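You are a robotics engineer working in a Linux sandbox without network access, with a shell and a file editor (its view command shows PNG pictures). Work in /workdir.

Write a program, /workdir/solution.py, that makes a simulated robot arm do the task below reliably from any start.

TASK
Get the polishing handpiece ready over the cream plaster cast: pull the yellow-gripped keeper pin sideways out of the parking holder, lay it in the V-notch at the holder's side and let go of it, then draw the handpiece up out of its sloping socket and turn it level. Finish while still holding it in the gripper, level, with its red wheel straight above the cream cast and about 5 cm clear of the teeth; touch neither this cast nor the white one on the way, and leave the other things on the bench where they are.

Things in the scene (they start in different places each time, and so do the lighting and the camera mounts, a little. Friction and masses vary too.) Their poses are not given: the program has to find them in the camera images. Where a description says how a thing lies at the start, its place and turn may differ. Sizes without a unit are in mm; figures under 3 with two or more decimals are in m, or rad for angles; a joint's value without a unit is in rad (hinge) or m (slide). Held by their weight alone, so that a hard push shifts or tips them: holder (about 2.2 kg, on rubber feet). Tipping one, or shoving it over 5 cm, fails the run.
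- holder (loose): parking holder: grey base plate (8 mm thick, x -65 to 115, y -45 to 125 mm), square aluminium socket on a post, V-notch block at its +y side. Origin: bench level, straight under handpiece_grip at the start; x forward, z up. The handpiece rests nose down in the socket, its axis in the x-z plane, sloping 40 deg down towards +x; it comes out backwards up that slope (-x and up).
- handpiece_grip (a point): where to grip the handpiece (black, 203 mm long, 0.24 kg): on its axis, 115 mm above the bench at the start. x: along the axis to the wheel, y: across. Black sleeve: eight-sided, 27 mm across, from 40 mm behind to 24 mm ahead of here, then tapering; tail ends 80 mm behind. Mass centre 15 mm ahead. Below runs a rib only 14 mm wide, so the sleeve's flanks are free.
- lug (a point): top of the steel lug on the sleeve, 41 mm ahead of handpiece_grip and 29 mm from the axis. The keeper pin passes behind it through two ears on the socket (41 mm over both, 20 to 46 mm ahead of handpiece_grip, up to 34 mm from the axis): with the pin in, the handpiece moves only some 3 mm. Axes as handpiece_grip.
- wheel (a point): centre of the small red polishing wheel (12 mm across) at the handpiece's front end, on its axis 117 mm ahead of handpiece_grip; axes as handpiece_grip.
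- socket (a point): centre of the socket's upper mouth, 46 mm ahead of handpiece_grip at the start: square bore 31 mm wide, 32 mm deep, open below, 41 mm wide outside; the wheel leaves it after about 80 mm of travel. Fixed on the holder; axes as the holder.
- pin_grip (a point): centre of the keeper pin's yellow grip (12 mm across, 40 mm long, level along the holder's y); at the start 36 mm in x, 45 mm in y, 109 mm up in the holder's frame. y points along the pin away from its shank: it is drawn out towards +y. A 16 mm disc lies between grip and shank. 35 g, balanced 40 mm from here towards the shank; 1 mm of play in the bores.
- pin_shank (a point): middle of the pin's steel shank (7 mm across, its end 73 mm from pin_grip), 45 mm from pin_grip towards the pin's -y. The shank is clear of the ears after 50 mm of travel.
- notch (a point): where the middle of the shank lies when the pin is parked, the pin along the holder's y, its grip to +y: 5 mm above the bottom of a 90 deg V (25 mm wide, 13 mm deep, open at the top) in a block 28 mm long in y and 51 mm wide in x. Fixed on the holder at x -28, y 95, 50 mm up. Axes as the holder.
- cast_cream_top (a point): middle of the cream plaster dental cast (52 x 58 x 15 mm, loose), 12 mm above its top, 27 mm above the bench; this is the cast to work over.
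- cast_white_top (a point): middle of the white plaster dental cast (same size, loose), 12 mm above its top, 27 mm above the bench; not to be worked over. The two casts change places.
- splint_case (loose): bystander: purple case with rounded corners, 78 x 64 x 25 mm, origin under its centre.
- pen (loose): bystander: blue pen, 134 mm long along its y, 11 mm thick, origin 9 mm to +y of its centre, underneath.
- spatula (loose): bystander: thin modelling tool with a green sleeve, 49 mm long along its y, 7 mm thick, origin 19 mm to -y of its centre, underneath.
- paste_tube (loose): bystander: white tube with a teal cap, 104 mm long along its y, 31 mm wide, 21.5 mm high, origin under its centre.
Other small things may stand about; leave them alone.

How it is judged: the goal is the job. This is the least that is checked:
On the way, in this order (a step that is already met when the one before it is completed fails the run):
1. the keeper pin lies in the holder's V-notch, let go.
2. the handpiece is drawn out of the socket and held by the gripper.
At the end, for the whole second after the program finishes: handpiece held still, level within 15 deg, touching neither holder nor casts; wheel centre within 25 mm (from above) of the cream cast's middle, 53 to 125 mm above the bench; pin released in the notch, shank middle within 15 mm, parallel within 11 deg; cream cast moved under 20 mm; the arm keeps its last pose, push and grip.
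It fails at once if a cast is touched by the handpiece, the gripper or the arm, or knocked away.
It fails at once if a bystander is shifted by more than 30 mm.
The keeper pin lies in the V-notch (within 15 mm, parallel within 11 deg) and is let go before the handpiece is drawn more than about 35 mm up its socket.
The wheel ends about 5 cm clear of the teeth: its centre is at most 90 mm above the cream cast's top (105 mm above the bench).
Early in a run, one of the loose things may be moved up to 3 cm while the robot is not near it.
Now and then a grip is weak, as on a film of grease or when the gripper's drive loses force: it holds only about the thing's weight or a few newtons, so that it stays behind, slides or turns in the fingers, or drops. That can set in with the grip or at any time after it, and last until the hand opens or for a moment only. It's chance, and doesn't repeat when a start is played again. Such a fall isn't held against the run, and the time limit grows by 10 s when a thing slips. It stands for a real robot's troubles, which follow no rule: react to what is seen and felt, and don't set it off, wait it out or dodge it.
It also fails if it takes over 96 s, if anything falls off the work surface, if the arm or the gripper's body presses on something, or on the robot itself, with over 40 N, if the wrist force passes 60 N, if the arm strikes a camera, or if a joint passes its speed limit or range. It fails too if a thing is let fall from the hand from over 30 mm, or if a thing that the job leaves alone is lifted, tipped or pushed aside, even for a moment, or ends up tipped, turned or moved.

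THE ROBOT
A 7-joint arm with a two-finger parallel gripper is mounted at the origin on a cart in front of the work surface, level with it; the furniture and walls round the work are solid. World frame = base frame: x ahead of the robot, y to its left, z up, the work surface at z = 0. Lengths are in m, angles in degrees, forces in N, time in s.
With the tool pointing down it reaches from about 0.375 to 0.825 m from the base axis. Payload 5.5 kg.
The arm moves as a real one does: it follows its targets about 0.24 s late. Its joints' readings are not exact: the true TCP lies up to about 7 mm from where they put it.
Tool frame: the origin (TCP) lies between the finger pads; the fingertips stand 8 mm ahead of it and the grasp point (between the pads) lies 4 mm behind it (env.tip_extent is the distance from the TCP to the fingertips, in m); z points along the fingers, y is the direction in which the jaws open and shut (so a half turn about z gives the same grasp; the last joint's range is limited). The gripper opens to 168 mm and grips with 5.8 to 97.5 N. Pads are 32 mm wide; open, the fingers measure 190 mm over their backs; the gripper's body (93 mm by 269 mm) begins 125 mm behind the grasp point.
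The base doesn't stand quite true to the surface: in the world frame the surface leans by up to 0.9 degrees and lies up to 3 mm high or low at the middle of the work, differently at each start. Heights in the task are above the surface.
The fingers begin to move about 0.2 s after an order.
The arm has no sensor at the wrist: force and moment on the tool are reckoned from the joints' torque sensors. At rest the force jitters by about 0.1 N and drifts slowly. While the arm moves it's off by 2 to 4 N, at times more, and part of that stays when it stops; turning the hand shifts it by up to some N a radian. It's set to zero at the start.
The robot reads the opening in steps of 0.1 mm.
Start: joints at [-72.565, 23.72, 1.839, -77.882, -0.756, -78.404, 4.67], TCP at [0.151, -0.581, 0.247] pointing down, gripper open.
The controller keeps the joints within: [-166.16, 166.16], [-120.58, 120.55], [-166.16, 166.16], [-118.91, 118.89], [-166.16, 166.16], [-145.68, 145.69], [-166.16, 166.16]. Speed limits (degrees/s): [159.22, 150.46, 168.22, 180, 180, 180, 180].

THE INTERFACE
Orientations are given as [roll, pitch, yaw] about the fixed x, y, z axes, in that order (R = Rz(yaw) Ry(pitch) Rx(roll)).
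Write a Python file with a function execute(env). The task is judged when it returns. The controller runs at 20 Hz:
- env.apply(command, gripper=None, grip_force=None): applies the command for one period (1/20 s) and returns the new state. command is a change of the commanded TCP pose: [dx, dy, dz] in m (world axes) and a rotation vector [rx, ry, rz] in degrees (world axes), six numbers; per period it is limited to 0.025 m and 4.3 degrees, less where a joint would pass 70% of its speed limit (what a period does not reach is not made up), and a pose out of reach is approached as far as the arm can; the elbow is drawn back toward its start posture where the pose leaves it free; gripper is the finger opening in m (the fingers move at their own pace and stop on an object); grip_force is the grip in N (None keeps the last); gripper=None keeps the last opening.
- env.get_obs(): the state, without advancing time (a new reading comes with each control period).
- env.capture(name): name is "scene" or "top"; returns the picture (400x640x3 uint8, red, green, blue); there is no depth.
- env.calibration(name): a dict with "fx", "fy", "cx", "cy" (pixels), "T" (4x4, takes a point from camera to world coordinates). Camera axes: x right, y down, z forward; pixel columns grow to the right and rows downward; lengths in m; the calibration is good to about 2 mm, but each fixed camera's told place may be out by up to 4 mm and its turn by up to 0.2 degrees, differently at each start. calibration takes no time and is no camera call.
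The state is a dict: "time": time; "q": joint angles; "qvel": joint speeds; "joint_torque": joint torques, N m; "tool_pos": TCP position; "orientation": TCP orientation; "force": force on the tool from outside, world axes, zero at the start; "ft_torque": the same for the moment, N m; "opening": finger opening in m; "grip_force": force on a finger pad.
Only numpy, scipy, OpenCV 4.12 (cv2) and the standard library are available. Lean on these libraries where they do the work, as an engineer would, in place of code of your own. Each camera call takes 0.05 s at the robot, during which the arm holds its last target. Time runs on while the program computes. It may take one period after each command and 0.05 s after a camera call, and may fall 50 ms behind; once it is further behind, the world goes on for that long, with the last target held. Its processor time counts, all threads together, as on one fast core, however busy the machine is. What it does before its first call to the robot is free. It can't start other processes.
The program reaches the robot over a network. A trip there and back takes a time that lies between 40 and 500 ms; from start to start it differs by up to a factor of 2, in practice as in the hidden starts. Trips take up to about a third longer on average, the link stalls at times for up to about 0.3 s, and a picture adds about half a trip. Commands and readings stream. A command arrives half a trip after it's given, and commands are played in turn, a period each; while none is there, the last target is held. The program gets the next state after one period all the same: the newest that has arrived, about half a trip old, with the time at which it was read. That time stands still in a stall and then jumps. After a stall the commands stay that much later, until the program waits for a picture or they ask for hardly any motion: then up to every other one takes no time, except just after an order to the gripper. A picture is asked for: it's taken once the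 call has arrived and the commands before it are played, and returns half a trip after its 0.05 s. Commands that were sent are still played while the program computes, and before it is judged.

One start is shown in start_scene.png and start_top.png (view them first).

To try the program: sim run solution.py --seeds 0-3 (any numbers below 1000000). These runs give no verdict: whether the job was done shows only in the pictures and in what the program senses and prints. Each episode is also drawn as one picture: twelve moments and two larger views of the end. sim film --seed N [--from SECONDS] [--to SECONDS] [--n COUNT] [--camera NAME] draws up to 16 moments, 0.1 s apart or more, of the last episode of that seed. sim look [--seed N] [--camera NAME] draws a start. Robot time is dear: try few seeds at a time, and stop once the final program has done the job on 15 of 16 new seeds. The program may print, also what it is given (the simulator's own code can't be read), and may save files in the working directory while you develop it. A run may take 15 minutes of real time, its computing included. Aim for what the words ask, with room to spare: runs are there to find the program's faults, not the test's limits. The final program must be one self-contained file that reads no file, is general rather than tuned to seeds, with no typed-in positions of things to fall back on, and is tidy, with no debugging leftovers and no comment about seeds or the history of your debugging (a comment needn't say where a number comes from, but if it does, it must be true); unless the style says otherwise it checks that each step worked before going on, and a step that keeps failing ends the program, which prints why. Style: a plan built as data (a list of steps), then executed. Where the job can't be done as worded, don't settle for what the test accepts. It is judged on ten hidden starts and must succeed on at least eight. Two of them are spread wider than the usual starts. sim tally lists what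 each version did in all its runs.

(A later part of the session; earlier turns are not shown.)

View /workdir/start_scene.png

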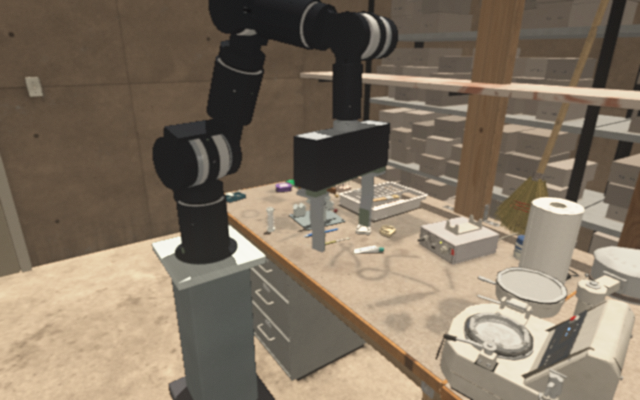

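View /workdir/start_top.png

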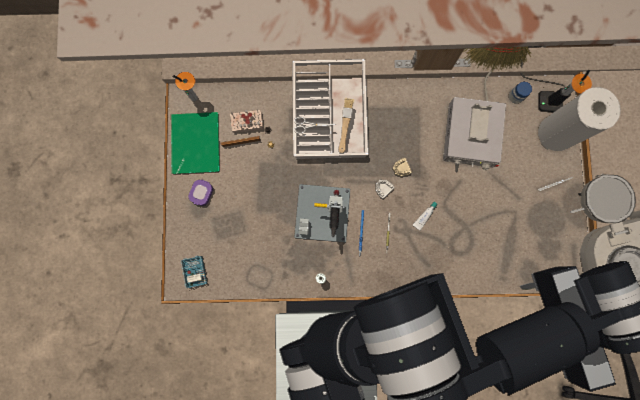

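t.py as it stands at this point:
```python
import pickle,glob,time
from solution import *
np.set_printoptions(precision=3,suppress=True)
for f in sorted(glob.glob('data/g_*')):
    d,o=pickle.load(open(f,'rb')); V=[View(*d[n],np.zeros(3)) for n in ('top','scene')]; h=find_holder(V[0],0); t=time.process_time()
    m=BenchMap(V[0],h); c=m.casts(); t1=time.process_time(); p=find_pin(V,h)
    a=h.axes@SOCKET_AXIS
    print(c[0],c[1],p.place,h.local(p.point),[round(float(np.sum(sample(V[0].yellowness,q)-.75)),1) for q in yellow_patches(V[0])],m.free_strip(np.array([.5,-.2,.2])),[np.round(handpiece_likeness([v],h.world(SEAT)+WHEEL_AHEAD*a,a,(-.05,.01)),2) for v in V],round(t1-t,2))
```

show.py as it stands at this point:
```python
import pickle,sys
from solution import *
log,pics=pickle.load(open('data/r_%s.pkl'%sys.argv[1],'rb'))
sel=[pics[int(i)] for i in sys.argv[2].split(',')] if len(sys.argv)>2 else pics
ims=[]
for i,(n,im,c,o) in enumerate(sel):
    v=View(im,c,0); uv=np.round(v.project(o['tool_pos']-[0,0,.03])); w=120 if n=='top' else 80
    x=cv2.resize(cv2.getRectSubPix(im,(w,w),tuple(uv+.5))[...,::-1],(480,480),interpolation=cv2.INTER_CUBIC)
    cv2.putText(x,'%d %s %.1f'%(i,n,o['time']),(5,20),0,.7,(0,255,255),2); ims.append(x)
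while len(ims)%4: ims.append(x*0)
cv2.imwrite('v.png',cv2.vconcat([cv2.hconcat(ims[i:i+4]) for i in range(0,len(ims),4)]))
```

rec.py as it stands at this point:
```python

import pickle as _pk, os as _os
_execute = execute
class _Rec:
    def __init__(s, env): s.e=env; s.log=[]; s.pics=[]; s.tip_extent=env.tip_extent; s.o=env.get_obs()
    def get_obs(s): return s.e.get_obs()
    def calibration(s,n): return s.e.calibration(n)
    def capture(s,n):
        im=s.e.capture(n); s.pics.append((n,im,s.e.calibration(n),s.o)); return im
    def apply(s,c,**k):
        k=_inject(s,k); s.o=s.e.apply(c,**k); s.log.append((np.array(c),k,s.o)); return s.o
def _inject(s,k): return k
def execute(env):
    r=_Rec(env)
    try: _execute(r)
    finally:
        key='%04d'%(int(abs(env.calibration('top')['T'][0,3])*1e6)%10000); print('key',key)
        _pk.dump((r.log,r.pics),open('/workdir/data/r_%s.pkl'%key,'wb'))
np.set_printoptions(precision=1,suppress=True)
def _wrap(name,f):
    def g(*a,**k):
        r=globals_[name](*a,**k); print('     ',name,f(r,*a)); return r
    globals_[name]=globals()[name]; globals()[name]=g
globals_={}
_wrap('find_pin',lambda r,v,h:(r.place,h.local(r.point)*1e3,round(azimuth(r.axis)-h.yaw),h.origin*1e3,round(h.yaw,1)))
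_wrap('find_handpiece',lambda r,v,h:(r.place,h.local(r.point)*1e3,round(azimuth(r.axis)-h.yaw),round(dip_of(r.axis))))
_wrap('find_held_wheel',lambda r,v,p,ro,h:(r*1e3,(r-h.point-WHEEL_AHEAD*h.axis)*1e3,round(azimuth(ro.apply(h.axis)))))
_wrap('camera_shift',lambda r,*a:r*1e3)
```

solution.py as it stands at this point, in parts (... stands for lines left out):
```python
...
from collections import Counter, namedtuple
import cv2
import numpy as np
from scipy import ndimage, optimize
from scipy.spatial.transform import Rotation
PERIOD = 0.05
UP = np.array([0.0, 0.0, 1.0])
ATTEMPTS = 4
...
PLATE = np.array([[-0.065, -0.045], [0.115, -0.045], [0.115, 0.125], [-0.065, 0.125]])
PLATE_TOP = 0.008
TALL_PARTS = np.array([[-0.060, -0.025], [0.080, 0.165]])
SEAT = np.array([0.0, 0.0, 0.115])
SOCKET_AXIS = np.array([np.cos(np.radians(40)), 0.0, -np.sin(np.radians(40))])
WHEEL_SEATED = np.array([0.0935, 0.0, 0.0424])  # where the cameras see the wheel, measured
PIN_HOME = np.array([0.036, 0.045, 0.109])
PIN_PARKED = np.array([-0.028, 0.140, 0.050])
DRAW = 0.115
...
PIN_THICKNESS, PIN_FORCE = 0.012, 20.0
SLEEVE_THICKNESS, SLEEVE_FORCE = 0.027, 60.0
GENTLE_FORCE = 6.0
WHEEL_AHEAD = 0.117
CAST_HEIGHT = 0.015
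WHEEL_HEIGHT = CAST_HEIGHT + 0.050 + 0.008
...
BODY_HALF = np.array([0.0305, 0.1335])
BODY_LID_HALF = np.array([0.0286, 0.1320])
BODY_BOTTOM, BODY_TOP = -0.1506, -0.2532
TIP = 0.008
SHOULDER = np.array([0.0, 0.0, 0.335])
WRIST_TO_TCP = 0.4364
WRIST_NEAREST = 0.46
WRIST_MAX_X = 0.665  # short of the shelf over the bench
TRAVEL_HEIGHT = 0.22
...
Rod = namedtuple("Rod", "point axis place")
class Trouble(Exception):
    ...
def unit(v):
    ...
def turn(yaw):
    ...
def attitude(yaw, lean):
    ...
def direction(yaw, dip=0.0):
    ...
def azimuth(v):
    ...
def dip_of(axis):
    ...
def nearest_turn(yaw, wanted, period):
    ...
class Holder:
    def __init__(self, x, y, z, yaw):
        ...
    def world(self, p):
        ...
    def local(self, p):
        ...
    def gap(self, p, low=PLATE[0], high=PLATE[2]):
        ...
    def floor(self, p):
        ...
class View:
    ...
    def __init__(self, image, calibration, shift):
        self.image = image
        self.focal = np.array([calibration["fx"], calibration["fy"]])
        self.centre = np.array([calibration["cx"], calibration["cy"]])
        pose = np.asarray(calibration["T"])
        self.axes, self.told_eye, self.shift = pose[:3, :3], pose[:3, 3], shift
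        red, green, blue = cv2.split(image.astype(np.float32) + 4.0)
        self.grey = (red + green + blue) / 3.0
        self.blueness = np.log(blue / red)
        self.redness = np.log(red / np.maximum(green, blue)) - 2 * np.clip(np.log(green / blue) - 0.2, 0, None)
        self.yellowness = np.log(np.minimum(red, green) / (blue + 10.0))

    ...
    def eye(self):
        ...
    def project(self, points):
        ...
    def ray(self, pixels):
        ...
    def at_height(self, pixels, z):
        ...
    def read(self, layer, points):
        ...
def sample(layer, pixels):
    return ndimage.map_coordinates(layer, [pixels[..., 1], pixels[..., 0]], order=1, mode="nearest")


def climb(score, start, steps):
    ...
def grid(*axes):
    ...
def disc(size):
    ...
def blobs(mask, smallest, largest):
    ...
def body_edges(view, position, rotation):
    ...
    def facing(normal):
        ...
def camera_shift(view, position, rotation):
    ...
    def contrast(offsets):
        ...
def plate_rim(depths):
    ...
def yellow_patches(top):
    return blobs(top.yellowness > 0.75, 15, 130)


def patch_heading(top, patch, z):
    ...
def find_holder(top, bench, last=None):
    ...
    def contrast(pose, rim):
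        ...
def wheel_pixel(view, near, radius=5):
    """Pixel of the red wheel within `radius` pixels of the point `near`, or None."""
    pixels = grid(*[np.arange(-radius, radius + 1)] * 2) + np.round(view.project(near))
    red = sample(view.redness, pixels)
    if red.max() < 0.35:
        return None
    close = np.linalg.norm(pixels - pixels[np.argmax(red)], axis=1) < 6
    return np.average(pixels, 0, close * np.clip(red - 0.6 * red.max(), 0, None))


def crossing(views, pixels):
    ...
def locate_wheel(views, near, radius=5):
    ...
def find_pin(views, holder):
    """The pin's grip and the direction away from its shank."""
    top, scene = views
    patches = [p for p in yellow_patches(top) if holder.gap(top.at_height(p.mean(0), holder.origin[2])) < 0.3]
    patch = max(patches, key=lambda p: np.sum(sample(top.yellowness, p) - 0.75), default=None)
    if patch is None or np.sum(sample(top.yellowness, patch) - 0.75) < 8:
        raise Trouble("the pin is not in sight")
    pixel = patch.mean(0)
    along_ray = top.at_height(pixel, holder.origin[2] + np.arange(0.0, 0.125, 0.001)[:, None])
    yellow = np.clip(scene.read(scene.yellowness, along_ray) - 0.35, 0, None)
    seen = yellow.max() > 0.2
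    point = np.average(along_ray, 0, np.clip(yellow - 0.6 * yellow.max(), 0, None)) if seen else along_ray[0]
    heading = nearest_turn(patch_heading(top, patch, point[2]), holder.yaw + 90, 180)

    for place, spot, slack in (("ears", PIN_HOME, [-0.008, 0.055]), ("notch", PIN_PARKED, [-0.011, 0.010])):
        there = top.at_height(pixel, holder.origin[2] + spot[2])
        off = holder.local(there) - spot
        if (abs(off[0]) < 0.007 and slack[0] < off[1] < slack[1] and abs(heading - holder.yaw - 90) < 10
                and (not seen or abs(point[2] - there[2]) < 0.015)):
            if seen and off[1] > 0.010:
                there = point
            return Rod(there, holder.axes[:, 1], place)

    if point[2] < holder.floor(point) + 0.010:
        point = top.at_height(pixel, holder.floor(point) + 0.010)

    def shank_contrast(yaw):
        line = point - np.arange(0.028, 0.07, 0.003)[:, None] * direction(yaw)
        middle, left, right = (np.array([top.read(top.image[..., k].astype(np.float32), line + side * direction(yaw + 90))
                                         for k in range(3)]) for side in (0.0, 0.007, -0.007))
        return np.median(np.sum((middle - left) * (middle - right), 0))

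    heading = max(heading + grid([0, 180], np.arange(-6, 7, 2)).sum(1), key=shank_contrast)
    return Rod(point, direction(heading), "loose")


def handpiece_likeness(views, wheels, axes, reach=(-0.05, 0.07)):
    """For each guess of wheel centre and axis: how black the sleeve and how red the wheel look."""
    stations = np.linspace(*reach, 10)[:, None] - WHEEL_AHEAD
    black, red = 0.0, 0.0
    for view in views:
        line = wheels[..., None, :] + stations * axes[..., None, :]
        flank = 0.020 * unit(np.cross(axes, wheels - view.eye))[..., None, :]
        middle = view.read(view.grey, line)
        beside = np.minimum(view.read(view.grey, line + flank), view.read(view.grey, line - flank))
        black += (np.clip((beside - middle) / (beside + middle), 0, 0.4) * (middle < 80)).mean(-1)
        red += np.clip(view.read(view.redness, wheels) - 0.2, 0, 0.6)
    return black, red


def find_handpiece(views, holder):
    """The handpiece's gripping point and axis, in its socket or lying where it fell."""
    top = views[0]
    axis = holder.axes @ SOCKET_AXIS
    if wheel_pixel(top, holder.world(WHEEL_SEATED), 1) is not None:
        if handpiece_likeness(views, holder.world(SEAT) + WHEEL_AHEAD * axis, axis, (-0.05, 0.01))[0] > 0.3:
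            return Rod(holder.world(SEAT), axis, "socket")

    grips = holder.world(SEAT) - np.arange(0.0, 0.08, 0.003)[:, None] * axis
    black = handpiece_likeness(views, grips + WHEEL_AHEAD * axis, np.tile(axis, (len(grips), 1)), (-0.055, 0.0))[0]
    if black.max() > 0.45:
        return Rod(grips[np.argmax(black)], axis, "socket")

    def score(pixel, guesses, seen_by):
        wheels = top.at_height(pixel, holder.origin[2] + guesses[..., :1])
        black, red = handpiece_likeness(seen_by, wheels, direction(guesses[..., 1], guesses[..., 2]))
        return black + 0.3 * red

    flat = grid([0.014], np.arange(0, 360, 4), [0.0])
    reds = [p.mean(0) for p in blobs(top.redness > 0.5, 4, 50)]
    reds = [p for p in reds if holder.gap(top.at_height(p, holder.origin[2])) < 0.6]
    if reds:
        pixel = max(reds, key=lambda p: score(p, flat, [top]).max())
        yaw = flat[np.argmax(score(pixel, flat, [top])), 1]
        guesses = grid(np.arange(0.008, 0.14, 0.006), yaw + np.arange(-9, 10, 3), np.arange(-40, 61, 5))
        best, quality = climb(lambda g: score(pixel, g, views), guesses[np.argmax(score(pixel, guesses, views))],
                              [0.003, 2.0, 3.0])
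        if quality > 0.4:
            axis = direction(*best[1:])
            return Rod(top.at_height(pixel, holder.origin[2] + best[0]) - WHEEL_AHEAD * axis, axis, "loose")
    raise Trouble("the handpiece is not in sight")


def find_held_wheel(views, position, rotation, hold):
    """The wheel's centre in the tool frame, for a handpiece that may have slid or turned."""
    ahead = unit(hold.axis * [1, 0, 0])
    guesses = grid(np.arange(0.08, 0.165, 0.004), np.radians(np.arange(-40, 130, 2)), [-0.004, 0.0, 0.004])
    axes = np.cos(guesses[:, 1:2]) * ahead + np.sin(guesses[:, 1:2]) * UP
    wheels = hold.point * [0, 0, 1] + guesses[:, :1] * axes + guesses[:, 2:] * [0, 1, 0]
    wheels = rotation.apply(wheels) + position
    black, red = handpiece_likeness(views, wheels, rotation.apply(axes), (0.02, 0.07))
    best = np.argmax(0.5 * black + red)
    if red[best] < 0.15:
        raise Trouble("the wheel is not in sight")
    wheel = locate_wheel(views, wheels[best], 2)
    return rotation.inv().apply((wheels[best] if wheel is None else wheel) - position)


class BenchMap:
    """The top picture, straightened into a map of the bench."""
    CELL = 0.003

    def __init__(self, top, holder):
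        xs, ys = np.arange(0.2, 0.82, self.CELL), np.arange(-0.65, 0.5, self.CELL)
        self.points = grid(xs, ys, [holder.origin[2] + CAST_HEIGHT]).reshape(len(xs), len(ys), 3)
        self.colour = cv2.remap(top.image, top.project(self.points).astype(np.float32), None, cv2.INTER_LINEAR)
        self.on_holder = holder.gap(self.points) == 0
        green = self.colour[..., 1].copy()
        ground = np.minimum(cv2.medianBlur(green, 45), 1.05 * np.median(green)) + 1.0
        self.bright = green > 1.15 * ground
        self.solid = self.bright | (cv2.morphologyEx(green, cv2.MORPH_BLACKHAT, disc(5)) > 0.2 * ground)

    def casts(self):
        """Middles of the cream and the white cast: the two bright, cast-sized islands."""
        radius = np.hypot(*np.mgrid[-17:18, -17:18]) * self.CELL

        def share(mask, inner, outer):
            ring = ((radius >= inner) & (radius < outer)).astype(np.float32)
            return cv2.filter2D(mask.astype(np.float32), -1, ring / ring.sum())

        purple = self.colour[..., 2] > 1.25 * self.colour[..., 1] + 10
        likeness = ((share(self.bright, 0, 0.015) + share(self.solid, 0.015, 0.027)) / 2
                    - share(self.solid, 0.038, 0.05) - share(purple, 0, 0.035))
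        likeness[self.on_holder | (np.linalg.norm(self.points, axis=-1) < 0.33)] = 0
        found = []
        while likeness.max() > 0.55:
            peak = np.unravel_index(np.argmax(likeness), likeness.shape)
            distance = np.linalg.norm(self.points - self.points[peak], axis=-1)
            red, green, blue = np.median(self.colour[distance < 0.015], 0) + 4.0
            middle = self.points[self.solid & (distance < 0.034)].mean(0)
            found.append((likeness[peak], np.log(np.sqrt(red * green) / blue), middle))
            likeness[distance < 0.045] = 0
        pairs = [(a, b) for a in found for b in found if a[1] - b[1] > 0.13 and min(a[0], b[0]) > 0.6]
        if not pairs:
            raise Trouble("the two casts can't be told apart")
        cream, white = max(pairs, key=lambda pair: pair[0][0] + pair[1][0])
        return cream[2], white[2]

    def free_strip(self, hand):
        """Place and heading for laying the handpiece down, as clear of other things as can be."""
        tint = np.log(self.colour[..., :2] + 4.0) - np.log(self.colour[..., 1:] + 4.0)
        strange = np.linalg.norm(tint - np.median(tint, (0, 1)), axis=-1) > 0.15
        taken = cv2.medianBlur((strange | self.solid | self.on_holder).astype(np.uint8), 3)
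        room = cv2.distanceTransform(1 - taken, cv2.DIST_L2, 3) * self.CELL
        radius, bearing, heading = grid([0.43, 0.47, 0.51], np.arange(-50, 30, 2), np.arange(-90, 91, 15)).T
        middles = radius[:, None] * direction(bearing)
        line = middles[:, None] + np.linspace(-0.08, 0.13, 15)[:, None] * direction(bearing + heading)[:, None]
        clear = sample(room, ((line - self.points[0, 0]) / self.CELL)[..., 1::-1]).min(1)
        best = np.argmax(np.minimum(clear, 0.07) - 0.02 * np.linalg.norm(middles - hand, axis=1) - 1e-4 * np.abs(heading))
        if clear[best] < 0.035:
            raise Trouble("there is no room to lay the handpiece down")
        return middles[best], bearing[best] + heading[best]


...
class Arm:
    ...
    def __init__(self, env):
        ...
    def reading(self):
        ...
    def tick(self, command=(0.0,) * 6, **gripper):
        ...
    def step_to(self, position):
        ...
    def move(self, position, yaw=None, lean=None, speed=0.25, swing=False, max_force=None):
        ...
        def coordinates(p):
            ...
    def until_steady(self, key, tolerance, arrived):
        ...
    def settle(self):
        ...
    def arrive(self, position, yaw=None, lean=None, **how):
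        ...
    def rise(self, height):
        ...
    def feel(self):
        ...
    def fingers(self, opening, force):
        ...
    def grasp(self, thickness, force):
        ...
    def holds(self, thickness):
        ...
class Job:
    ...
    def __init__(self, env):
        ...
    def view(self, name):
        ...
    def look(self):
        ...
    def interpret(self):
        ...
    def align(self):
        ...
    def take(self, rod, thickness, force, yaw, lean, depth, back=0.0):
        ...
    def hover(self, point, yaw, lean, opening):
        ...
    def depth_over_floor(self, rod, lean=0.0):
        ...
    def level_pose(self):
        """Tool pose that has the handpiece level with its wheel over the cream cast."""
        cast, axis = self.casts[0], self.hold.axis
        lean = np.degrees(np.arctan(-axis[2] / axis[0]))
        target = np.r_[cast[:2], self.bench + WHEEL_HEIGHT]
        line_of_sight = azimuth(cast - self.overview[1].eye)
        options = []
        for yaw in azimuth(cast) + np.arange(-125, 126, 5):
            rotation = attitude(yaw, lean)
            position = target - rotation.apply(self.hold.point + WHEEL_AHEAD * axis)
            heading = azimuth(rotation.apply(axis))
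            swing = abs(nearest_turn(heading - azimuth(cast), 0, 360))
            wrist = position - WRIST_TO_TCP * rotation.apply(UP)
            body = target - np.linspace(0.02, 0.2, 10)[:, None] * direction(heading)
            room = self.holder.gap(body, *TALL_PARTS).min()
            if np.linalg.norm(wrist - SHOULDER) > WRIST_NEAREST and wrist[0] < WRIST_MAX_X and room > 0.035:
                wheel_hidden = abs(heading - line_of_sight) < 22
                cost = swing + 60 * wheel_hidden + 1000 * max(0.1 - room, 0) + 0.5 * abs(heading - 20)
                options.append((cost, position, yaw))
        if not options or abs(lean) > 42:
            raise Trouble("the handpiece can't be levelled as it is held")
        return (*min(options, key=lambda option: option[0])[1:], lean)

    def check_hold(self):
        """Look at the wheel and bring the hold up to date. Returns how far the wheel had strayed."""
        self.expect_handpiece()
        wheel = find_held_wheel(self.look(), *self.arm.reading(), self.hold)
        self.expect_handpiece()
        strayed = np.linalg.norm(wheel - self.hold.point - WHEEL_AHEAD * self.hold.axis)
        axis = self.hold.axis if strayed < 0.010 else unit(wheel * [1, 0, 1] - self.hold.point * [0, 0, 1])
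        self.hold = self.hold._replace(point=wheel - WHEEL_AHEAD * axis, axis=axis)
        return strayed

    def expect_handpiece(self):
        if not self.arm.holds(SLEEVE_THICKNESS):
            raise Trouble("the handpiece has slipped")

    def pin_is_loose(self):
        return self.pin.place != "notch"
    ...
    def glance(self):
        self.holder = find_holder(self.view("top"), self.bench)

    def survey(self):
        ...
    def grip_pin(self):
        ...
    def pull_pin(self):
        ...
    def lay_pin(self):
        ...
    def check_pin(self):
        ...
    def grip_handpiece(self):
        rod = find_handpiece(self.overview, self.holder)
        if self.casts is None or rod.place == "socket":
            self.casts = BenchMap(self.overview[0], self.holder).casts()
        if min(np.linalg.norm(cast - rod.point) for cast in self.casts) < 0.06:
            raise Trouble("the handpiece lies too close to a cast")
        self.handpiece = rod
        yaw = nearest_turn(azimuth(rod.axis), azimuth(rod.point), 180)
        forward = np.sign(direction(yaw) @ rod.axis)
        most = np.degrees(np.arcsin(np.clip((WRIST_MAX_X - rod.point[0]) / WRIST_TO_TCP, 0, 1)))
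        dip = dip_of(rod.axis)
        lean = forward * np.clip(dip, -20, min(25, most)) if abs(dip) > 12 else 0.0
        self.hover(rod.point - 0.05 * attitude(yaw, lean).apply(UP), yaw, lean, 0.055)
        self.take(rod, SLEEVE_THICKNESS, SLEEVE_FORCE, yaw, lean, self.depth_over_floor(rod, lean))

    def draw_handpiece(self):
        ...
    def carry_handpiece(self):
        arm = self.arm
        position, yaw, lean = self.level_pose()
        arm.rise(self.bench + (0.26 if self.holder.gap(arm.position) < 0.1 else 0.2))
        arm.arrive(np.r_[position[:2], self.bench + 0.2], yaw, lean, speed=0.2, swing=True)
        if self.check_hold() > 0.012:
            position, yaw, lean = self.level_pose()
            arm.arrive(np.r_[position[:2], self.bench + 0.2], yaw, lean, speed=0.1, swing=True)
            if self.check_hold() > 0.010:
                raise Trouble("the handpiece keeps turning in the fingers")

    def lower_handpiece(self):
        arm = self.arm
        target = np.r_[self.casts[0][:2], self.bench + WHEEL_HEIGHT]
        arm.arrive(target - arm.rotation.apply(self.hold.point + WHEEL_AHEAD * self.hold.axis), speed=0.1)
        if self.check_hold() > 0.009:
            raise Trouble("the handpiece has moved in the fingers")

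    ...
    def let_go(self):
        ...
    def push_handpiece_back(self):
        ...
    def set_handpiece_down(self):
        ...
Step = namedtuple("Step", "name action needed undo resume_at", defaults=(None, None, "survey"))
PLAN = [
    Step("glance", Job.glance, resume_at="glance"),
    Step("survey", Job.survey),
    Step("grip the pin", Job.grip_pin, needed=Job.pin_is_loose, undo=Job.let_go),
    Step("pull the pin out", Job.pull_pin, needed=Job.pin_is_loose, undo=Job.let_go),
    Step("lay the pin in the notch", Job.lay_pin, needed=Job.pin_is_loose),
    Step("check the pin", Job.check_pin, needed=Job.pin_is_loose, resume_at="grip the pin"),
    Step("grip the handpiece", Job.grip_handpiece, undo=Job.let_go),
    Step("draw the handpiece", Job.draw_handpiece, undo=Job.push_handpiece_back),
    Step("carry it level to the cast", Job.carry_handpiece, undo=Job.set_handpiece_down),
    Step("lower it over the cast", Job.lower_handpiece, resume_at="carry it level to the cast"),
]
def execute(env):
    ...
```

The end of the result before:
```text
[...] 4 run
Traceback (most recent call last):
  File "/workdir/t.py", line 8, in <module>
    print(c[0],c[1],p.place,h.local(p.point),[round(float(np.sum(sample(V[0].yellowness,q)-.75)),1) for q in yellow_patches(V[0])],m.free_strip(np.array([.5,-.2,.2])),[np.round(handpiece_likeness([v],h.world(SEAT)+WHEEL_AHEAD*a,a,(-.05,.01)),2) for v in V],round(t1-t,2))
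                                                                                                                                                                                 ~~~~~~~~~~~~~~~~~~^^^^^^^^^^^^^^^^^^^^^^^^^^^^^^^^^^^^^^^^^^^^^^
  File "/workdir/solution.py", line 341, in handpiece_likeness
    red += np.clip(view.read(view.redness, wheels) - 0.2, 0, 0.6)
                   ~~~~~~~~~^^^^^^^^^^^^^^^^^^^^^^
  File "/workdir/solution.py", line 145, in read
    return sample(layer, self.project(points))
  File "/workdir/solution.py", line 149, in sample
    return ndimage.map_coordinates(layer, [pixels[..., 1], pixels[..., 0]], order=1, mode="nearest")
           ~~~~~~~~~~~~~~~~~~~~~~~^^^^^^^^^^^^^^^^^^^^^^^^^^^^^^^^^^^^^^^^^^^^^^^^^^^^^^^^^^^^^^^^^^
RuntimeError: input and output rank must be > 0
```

```bash
cd /workdir; python3 - <<'E'
s=open('solution.py').read()
s=s.replace('''    return ndimage.map_coordinates(layer, [pixels[..., 1], pixels[..., 0]], order=1, mode="nearest")''','''    values = ndimage.map_coordinates(layer, pixels.reshape(-1, 2).T[::-1], order=1, mode="nearest")
    return values.reshape(pixels.shape[:-1])''')
open('solution.py','w').write(s)
E
python3 t.py; cat > t2.py <<'E'
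import pickle,glob,time
from solution import *
np.set_printoptions(precision=3,suppress=True)
for k in ('2322','4234','4333','9794','0161','0180'):
    log,pics=pickle.load(open('data/r_%s.pkl'%k,'rb'))
    if len(pics)%2: pics=pics[1:]
    h=None
    for i in range(0,len(pics),2):
        V=[View(p[1],p[2],np.zeros(3)) for p in pics[i:i+2]]; o=pics[i][3]
        if azimuth(o['tool_pos'])>30 and o['tool_pos'][2]>.21:
            h=find_holder(V[0],0,h); t=time.process_time(); r=find_handpiece(V,h); print(k,i,r.place,h.local(r.point),BenchMap(V[0],h).casts(),round(time.process_time()-t,2))
        if o['time']>50 and azimuth(o['tool_pos'])<0:
            t=time.process_time(); d=np.radians(40-25 if k=='2322' else 40-23)
            print(k,i,find_held_wheel(V,o['tool_pos'],Rotation.from_euler('xyz',o['orientation'],degrees=True),Rod(np.array([0,0,-.008]),np.array([np.cos(d),0,np.sin(d)]),'')),.117*np.array([np.cos(d),0,np.sin(d)])-[0,0,.008],time.process_time()-t)
E
python3 t2.py
```

```text
[ 0.652 -0.21   0.015] [ 0.482 -0.217  0.015] ears [0.038 0.045 0.109] [39.8] (array([ 0.354, -0.367, -0.   ]), np.float64(-46.0)) [array([0.16, 0.41], dtype=float32), array([0.01, 0.  ], dtype=float32)] 0.06
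[ 0.58  -0.368  0.015] [ 0.566 -0.075  0.015] ears [0.037 0.046 0.109] [6.3, 6.8, 29.8] (array([ 0.367, -0.354, -0.   ]), np.float64(-59.0)) [array([0.39, 0.41], dtype=float32), array([0.31, 0.  ], dtype=float32)] 0.06
[ 0.624 -0.253  0.015] [ 0.529 -0.218  0.015] ears [0.037 0.046 0.109] [30.7] (array([ 0.367, -0.354, -0.   ]), np.float64(-59.0)) [array([0.39, 0.51], dtype=float32), array([0., 0.], dtype=float32)] 0.09
[ 0.503 -0.097  0.015] [ 0.562 -0.258  0.015] ears [0.035 0.045 0.109] [19.4, 4.3, 2.0, 5.7, 24.1] (array([ 0.354, -0.367, -0.   ]), np.float64(-76.0)) [array([0.15, 0.39], dtype=float32), array([0., 0.], dtype=float32)] 0.08
[ 0.548 -0.061  0.015] [ 0.562 -0.164  0.015] ears [0.038 0.046 0.109] [32.0] (array([ 0.38 ,  0.202, -0.   ]), np.float64(43.0)) [array([0.34, 0.54], dtype=float32), array([0.  , 0.26], dtype=float32)] 0.06
[ 0.587 -0.28   0.015] [ 0.481 -0.027  0.015] ears [0.037 0.045 0.109] [32.0] (array([ 0.356, -0.24 , -0.   ]), np.float64(-19.0)) [array([0.32, 0.49], dtype=float32), array([0.38, 0.  ], dtype=float32)] 0.08
[ 0.514 -0.217  0.015] [ 0.648 -0.241  0.015] ears [0.038 0.046 0.109] [2.2, 3.0, 3.7, 11.4] (array([ 0.329, -0.276, -0.   ]), np.float64(-55.0)) [array([0.33, 0.36], dtype=float32), array([0.  , 0.27], dtype=float32)] 0.07
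[ 0.501 -0.159  0.015] [ 0.603 -0.166  0.015] ears [0.036 0.044 0.109] [32.9] (array([ 0.379, -0.341, -0.   ]), np.float64(-57.0)) [array([0.38, 0.46], dtype=float32), array([0.38, 0.  ], dtype=float32)] 0.1
[ 0.577 -0.153  0.015] [ 0.559 -0.34   0.015] ears [0.038 0.047 0.109] [30.8] (array([ 0.463,  0.082, -0.   ]), np.float64(10.0)) [array([0.28, 0.52], dtype=float32), array([0.37, 0.  ], dtype=float32)] 0.09
[ 0.489 -0.393  0.015] [ 0.642 -0.208  0.015] ears [0.038 0.046 0.109] [7.7, 27.3] (array([ 0.429, -0.03 , -0.   ]), np.float64(26.0)) [array([0.33, 0.36], dtype=float32), array([0.4, 0.1], dtype=float32)] 0.07
[ 0.634 -0.227  0.015] [ 0.555 -0.259  0.015] ears [0.038 0.045 0.109] [4.4, 5.6, 5.1, 22.3] (array([ 0.399,  0.161, -0.   ]), np.float64(22.0)) [array([0.15, 0.17], dtype=float32), array([0.  , 0.14], dtype=float32)] 0.08
[ 0.499 -0.276  0.015] [ 0.569 -0.402  0.015] ears [0.036 0.047 0.109] [34.9] (array([ 0.399, -0.161, -0.   ]), np.float64(-7.0)) [array([0.38, 0.5 ], dtype=float32), array([0.38, 0.01], dtype=float32)] 0.07
[ 0.649 -0.25   0.015] [ 0.586 -0.147  0.015] ears [0.035 0.046 0.109] [18.1, 3.2, 5.0, 5.9, 34.5] (array([ 0.423,  0.075, -0.   ]), np.float64(-5.0)) [array([0.4 , 0.52], dtype=float32), array([0.15, 0.03], dtype=float32)] 0.08
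[ 0.54  -0.3    0.015] [ 0.485 -0.136  0.015] ears [0.037 0.047 0.109] [15.4] (array([ 0.428,  0.045, -0.   ]), np.float64(-9.0)) [array([0.36, 0.2 ], dtype=float32), array([0.39, 0.29], dtype=float32)] 0.1
2322 2 socket [0.    0.    0.115] (array([ 0.58 , -0.367,  0.015]), array([ 0.566, -0.075,  0.015])) 0.09
2322 8 socket [0.    0.    0.115] (array([ 0.58 , -0.367,  0.015]), array([ 0.567, -0.075,  0.015])) 0.09
2322 16 [0.11  0.004 0.028] [0.113 0.    0.022] 0.06700165999999985
2322 18 [0.11  0.    0.028] [0.113 0.    0.022] 0.06684294000000035
4234 2 socket [0.    0.    0.115] (array([ 0.65 , -0.209,  0.015]), array([ 0.482, -0.217,  0.015])) 0.07
4234 8 socket [0.    0.    0.115] (array([ 0.652, -0.211,  0.015]), array([ 0.482, -0.217,  0.015])) 0.08
4234 16 [0.126 0.004 0.097] [0.112 0.    0.026] 0.06881189199999982
4234 18 [ 0.141 -0.     0.038] [0.112 0.    0.026] 0.07065778300000014
4333 0 socket [0.    0.    0.115] (array([ 0.624, -0.252,  0.015]), array([ 0.529, -0.218,  0.015])) 0.09
4333 4 socket [0.    0.    0.115] (array([ 0.624, -0.253,  0.015]), array([ 0.529, -0.218,  0.015])) 0.09
9794 0 socket [0.    0.    0.115] (array([ 0.503, -0.098,  0.015]), array([ 0.562, -0.258,  0.015])) 0.09
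9794 4 socket [0.    0.    0.115] (array([ 0.502, -0.098,  0.015]), array([ 0.562, -0.258,  0.015])) 0.09
0161 0 socket [0.    0.    0.115] (array([0.299, 0.232, 0.015]), array([ 0.562, -0.164,  0.015])) 0.08
0161 4 socket [0.    0.    0.115] (array([0.303, 0.265, 0.015]), array([ 0.562, -0.164,  0.015])) 0.09
0180 0 socket [0.    0.    0.115] (array([ 0.587, -0.28 ,  0.015]), array([ 0.481, -0.027,  0.015])) 0.07
0180 4 socket [0.    0.    0.115] (array([ 0.587, -0.279,  0.015]), array([ 0.481, -0.027,  0.015])) 0.09
```

```bash
cd /workdir; cat > t3.py <<'E'
import pickle,glob,time
from solution import *
np.set_printoptions(precision=2,suppress=True)
for f in sorted(glob.glob('data/g_*')):
    d,o=pickle.load(open(f,'rb')); v=View(*d['top'],np.zeros(3))
    print([(v.at_height(q.mean(0),0)[:2].round(2).tolist(),len(q),round(float(np.sort(sample(v.yellowness,q))[-15:].mean()),2)) for q in yellow_patches(v)])
ims=[]
for k,i in (('2322',17),('4234',17),('4234',19),('4333',6),('9794',6),('0161',6),('0180',6),('0180',5)):
    log,pics=pickle.load(open('data/r_%s.pkl'%k,'rb')); n,im,c,o=pics[i]; r,g,b=cv2.split(im.astype(np.float32))
    red=(r-g-np.abs(g-b))/(r+30)
    sl=(slice(150,270),slice(250,450)) if n=='scene' else (slice(130,250),slice(200,400))
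    ims.append(cv2.resize(np.hstack([im[sl][...,::-1],np.repeat(np.clip(red[sl]*600,0,255).astype(np.uint8)[...,None],3,2)]),None,fx=2.4,fy=2.4,interpolation=cv2.INTER_NEAREST))
cv2.imwrite('v.png',cv2.vconcat([cv2.hconcat(ims[i:i+2]) for i in range(0,8,2)]))
E
python3 t3.py
```

View /workdir/v.png

```text
[([0.53, 0.22], 46, 2.14)]
[([0.92, -0.88], 57, 0.94), ([0.88, -0.89], 63, 0.93), ([0.47, 0.19], 38, 1.93)]
[([0.57, 0.18], 37, 2.07)]
[([0.95, 0.46], 97, 1.07), ([0.92, -0.89], 54, 0.9), ([0.93, 0.48], 25, 0.87), ([0.88, -0.89], 60, 0.91), ([0.56, 0.19], 39, 1.72)]
[([0.58, 0.1], 38, 2.06)]
[([0.51, 0.13], 41, 1.84)]
[([0.96, 0.46], 54, 0.83), ([0.92, -0.88], 37, 0.87), ([0.88, -0.88], 52, 0.87), ([0.54, -0.0], 32, 1.23)]
[([0.52, 0.1], 43, 1.86)]
[([0.53, 0.28], 41, 1.8)]
[([0.96, 0.46], 96, 0.91), ([0.49, 0.19], 35, 1.86)]
[([0.96, 0.46], 78, 0.87), ([0.91, -0.87], 51, 0.94), ([0.88, -0.88], 60, 0.89), ([0.55, 0.01], 42, 1.48)]
[([0.52, 0.24], 41, 2.07)]
[([0.96, 0.46], 104, 1.05), ([0.93, 0.48], 62, 0.9), ([0.92, -0.89], 47, 0.93), ([0.88, -0.89], 58, 0.93), ([0.46, 0.27], 39, 2.09)]
[([0.49, 0.22], 35, 1.33)]
```

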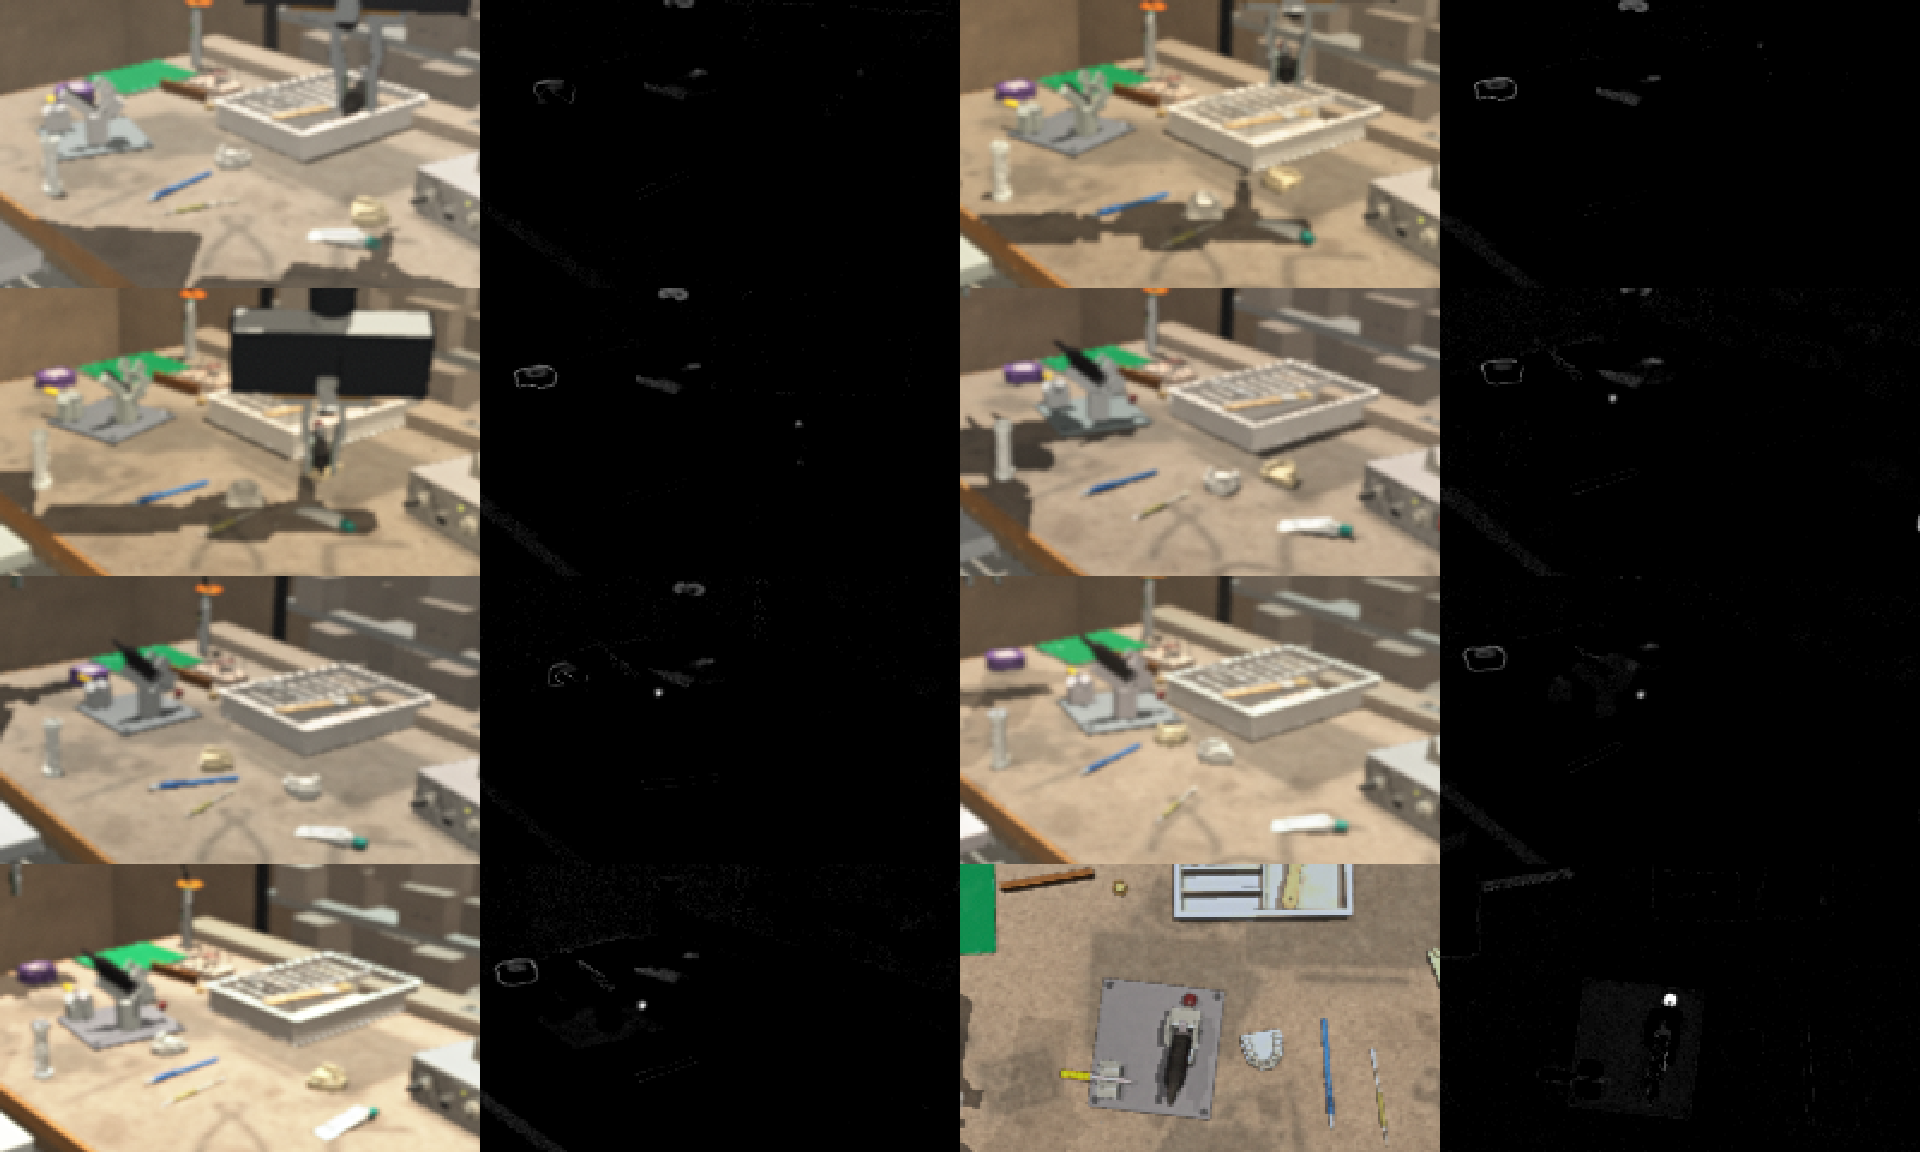

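```bash
cd /workdir; python3 - <<'E'
s=open('solution.py').read()
def rep(a,b):
    global s
    assert s.count(a)==1,(s.count(a),a); s=s.replace(a,b)
def between(a,b,new):
    global s
    s=s[:s.index(a)]+new+s[s.index(b):]
rep("np.log(red / np.maximum(green, blue)) - 2 * np.clip(np.log(green / blue) - 0.2, 0, None)","(red - green - np.abs(green - blue)) / (red + 26.0)")
rep("red.max() < 0.35","red.max() < 0.11")
rep("np.clip(red - 0.6 * red.max(), 0, None))\n","np.clip(red - 0.5 * red.max(), 0, None))\n")
rep("np.clip(view.read(view.redness, wheels) - 0.2, 0, 0.6)","np.clip(view.read(view.redness, wheels) - 0.03, 0, 0.4)")
rep("top.redness > 0.5","top.redness > 0.16")
rep("black + 0.3 * red","black + 0.5 * red")
rep("top.yellowness > 0.75, 15, 130","top.yellowness > 0.65, 15, 130")
between("    patch = max(patches","    pixel = patch.mean(0)",'''    strengths = [np.sort(sample(top.yellowness, patch))[-15:].mean() for patch in patches]
    if max(strengths, default=0) < 0.8:
        raise Trouble("the pin is not in sight")
    patch = patches[np.argmax(strengths)]
''')
between("def find_held_wheel","class BenchMap",'''def find_hold(views, position, rotation, hold):
    """The handpiece in the tool frame, after it may have slid or turned between the fingers."""
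    ahead = unit(hold.axis * [1, 0, 0])

    def pose(guesses):
        length, angle, aside, deeper = np.moveaxis(guesses[..., None], -2, 0)
        axes = np.cos(np.radians(angle)) * ahead + np.sin(np.radians(angle)) * UP
        return (hold.point[2] + deeper) * UP + length * axes + aside * np.array([0, 1, 0]), axes

    def likeness(guesses):
        wheels, axes = pose(guesses)
        return handpiece_likeness(views, rotation.apply(wheels) + position, rotation.apply(axes), (-0.06, 0.07))

    def score(guesses):
        strayed = np.linalg.norm(pose(guesses)[0] - hold.point - WHEEL_AHEAD * hold.axis, axis=-1)
        return sum(likeness(guesses)) - np.minimum(strayed, 0.04) - 2 * np.abs(guesses[..., 3])

    guesses = grid(np.arange(0.084, 0.165, 0.004), np.arange(-40, 130, 2.5), [-0.004, 0.0, 0.004], [0.0])
    best, _ = climb(score, guesses[np.argmax(score(guesses))], [0.002, 2.0, 0.002, 0.002])
    if sum(likeness(best)) < 0.3:
        raise Trouble("the handpiece can't be made out in the hand")
    wheel, axis = pose(best)
    top, seen = views[0], rotation.apply(wheel) + position
    pixel = wheel_pixel(top, seen, 3)
    if pixel is not None:
        wheel = rotation.inv().apply(top.at_height(pixel, seen[2]) - position)
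    return hold._replace(point=wheel - WHEEL_AHEAD * axis, axis=axis)


''')
between("    def check_hold","    def expect_handpiece",'''    def hold_changed(self):
        """Look at the handpiece, bring the hold up to date and tell whether it has slid or turned."""
        self.expect_handpiece()
        old, new = self.hold, find_hold(self.look(), *self.arm.reading(), self.hold)
        self.expect_handpiece()
        self.hold = new
        strayed = np.linalg.norm(new.point - old.point + WHEEL_AHEAD * (new.axis - old.axis))
        return strayed > 0.014 or new.axis @ old.axis < np.cos(np.radians(7))

''')
rep("self.check_hold() > 0.012","self.hold_changed()")
rep("self.check_hold() > 0.010","self.hold_changed()")
rep("self.check_hold() > 0.009","self.hold_changed()")
rep('''                wheel_hidden = abs(heading - line_of_sight) < 22
                cost = swing + 60 * wheel_hidden + 1000 * max(0.1 - room, 0) + 0.5 * abs(heading - 20)
''','''                end_on = max(0.6 - abs(np.sin(np.radians(heading - line_of_sight))), 0)
                cost = swing + 400 * end_on + 1000 * max(0.1 - room, 0) + 0.3 * abs(heading - 20)
''')
rep('''        green = self.colour[..., 1].copy()
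        ground = np.minimum(cv2.medianBlur(green, 45), 1.05 * np.median(green)) + 1.0
''','''        self.tint = np.diff(np.log(self.colour + 4.0))
        self.tint -= np.median(self.tint, (0, 1))
        green = self.colour[..., 1].copy()
        ground = np.clip(cv2.medianBlur(green, 45), 0.8 * np.median(green), 1.05 * np.median(green))
''')
rep('''        tint = np.log(self.colour[..., :2] + 4.0) - np.log(self.colour[..., 1:] + 4.0)
        strange = np.linalg.norm(tint - np.median(tint, (0, 1)), axis=-1) > 0.15
''','''        strange = np.linalg.norm(self.tint, axis=-1) > 0.15
''')
rep('''    def casts(self):
        """Middles of the cream and the white cast: the two bright, cast-sized islands."""''','''    def casts(self, last=()):
        """Middles of the cream and the white cast: two bright, cast-sized islands, best near the last seen."""''')
rep('''            red, green, blue = np.median(self.colour[distance < 0.015], 0) + 4.0
            middle = self.points[self.solid & (distance < 0.034)].mean(0)
            found.append((likeness[peak], np.log(np.sqrt(red * green) / blue), middle))
''','''            tint = np.median(self.tint[distance < 0.015], 0)
            middle = self.points[self.solid & (distance < 0.034)].mean(0)
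            known = any(np.linalg.norm(middle - cast) < 0.045 for cast in last)
            if np.linalg.norm(tint) > 0.04:
                found.append((likeness[peak] + 0.3 * known, -tint[0] / 2 - tint[1], middle))
''')
rep("a[1] - b[1] > 0.13 and min(a[0], b[0]) > 0.6]","a[1] - b[1] > 0.13]")
rep("likeness.max() > 0.55","likeness.max() > 0.6")
rep('''        self.holder = find_holder(self.view("top"), self.bench)
''','''        top = self.view("top")
        self.holder = find_holder(top, self.bench)
        self.casts = BenchMap(top, self.holder).casts()
''')
rep('''        if self.casts is None or rod.place == "socket":
            self.casts = BenchMap(self.overview[0], self.holder).casts()
''','''        self.casts = BenchMap(self.overview[0], self.holder).casts(self.casts)
''')
open('solution.py','w').write(s)
r=open('rec.py').read()
r=r[:r.index("_wrap('find_held_wheel'")]+"_wrap('find_hold',lambda r,v,p,ro,h:((r.point-h.point+WHEEL_AHEAD*(r.axis-h.axis))*1e3,'dip',round(dip_of(ro.apply(r.axis)),1),'head',round(azimuth(ro.apply(h.axis)))))\n_wrap('camera_shift',lambda r,*a:r*1e3)\n"
r=r.replace("f(r,*a))","*f(r,*a))")
open('rec.py','w').write(r)
t=open('t2.py').read().replace("find_held_wheel","find_hold").replace(".117*np.array([np.cos(d),0,np.sin(d)])-[0,0,.008]","np.sin(d)").replace("print(k,i,r.place","w=locate_wheel(V,h.world(WHEEL_SEATED)); print(k,i,h.local(w)*1e3,r.place")
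open('t2.py','w').write(t)
E
python3 t2.py; cat > t4.py <<'E'
import pickle,glob
import solution,re
src=open('solution.py').read().replace("        pairs = [","        print([(round(float(a),2),round(float(b),2),c[:2].round(2).tolist()) for a,b,c in found])\n        pairs = [").replace("            if np.linalg.norm(tint)","            print(round(float(np.linalg.norm(tint)),2),end=' ')\n            if np.linalg.norm(tint)"); exec(src)
for f in sorted(glob.glob('data/g_*')):
    d,o=pickle.load(open(f,'rb')); v=View(*d['top'],np.zeros(3)); BenchMap(v,find_holder(v,0)).casts()
E
python3 t4.py
```

```text
2322 2 [92.077 -1.35  46.905] socket [0.    0.    0.115] (array([ 0.58 , -0.367,  0.015]), array([ 0.566, -0.075,  0.015])) 0.09
2322 8 [92.102 -1.44  46.675] socket [0.    0.    0.115] (array([ 0.58 , -0.367,  0.015]), array([ 0.566, -0.075,  0.015])) 0.08
2322 16 Rod(point=array([-0.001,  0.003, -0.009]), axis=array([0.957, 0.   , 0.291]), place='') 0.25881904510252074 0.18788339699999979
2322 18 Rod(point=array([-0.003,  0.001, -0.006]), axis=array([0.977, 0.   , 0.215]), place='') 0.25881904510252074 0.1808170610000004
4234 2 [94.583  0.346 38.175] socket [0.    0.    0.115] (array([ 0.651, -0.209,  0.015]), array([ 0.482, -0.217,  0.015])) 0.08
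4234 8 [94.704  0.411 38.028] socket [0.    0.    0.115] (array([ 0.652, -0.21 ,  0.015]), array([ 0.482, -0.217,  0.015])) 0.08
4234 16 Rod(point=array([0.036, 0.01 , 0.02 ]), axis=array([0.793, 0.   , 0.609]), place='') 0.29237170472273677 0.21653492299999977
4234 18 Rod(point=array([ 0.029, -0.004,  0.004]), axis=array([0.956, 0.   , 0.292]), place='') 0.29237170472273677 0.17485364300000006
4333 0 [92.355 -0.963 43.192] socket [0.    0.    0.115] (array([ 0.624, -0.253,  0.015]), array([0.323, 0.485, 0.015])) 0.09
4333 4 [92.505 -1.2   43.437] socket [0.    0.    0.115] (array([ 0.624, -0.252,  0.015]), array([ 0.529, -0.218,  0.015])) 0.09
9794 0 [92.614 -0.325 38.992] socket [0.    0.    0.115] (array([ 0.503, -0.098,  0.015]), array([ 0.562, -0.258,  0.015])) 0.08
9794 4 [92.693 -0.463 39.096] socket [0.    0.    0.115] (array([ 0.502, -0.098,  0.015]), array([ 0.561, -0.258,  0.015])) 0.09
0161 0 [92.806 -0.456 42.072] socket [0.    0.    0.115] (array([ 0.546, -0.062,  0.015]), array([ 0.562, -0.164,  0.015])) 0.09
0161 4 [92.945 -0.516 41.665] socket [0.    0.    0.115] (array([ 0.546, -0.062,  0.015]), array([ 0.562, -0.164,  0.015])) 0.09
0180 0 [92.937 -0.257 38.975] socket [0.    0.    0.115] (array([ 0.587, -0.279,  0.015]), array([ 0.481, -0.027,  0.015])) 0.08
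0180 4 [93.199 -0.107 38.979] socket [0.    0.    0.115] (array([ 0.587, -0.279,  0.015]), array([ 0.481, -0.027,  0.015])) 0.09
0.11 0.08 0.13 [(0.96, 0.11, [0.65, -0.21]), (0.82, -0.08, [0.48, -0.22]), (0.65, -0.14, [0.53, -0.32])]
0.08 0.11 0.13 [(0.93, -0.08, [0.57, -0.08]), (0.88, 0.11, [0.58, -0.37]), (0.68, -0.14, [0.49, -0.38])]
0.11 0.08 0.07 0.15 0.12 0.09 [(0.98, 0.11, [0.62, -0.25]), (0.88, -0.09, [0.53, -0.22]), (0.67, -0.08, [0.69, -0.13]), (0.67, -0.16, [0.52, -0.39]), (0.62, -0.12, [0.81, -0.08]), (0.6, -0.08, [0.27, 0.43])]
0.08 0.11 0.02 0.12 0.02 0.02 0.1 [(0.94, -0.08, [0.56, -0.26]), (0.81, 0.11, [0.5, -0.1]), (0.68, -0.12, [0.47, -0.37]), (0.61, -0.11, [0.67, -0.57])]
0.25 0.15 0.24 [(0.81, -0.27, [0.56, -0.16]), (0.78, -0.04, [0.55, -0.06]), (0.66, -0.26, [0.49, -0.41])]
0.19 0.27 0.24 [(0.89, -0.05, [0.59, -0.28]), (0.82, -0.3, [0.48, -0.03]), (0.69, -0.26, [0.49, -0.4])]
0.19 0.12 0.18 [(0.93, -0.2, [0.65, -0.24]), (0.76, -0.02, [0.51, -0.22]), (0.66, -0.19, [0.5, -0.35])]
0.17 0.15 0.17 0.15 0.02 [(0.9, -0.17, [0.6, -0.17]), (0.85, 0.06, [0.5, -0.16]), (0.63, -0.19, [0.5, -0.34]), (0.63, -0.17, [0.73, -0.52])]
0.27 0.22 0.27 [(0.87, -0.28, [0.56, -0.34]), (0.86, -0.04, [0.58, -0.15]), (0.66, -0.28, [0.45, -0.41])]
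0.19 0.17 0.18 [(0.91, -0.19, [0.64, -0.21]), (0.89, 0.04, [0.49, -0.39]), (0.67, -0.18, [0.57, -0.34])]
0.11 0.09 0.12 [(0.97, 0.1, [0.63, -0.23]), (0.93, -0.09, [0.56, -0.26]), (0.66, -0.12, [0.5, -0.38])]
0.08 0.11 0.13 0.08 [(0.9, -0.08, [0.57, -0.4]), (0.8, 0.11, [0.5, -0.28]), (0.71, -0.14, [0.46, -0.39]), (0.64, -0.08, [0.69, -0.14])]
0.13 0.15 0.13 0.14 0.13 [(0.95, 0.07, [0.65, -0.25]), (0.9, -0.15, [0.59, -0.15]), (0.68, -0.14, [0.78, -0.53]), (0.67, -0.14, [0.5, -0.37]), (0.66, -0.14, [0.73, -0.53])]
0.08 0.11 0.03 0.11 0.01 0.07 0.02 [(0.89, -0.08, [0.49, -0.14]), (0.86, 0.11, [0.54, -0.3]), (0.66, -0.12, [0.45, -0.34]), (0.61, -0.06, [0.27, 0.42])]
```

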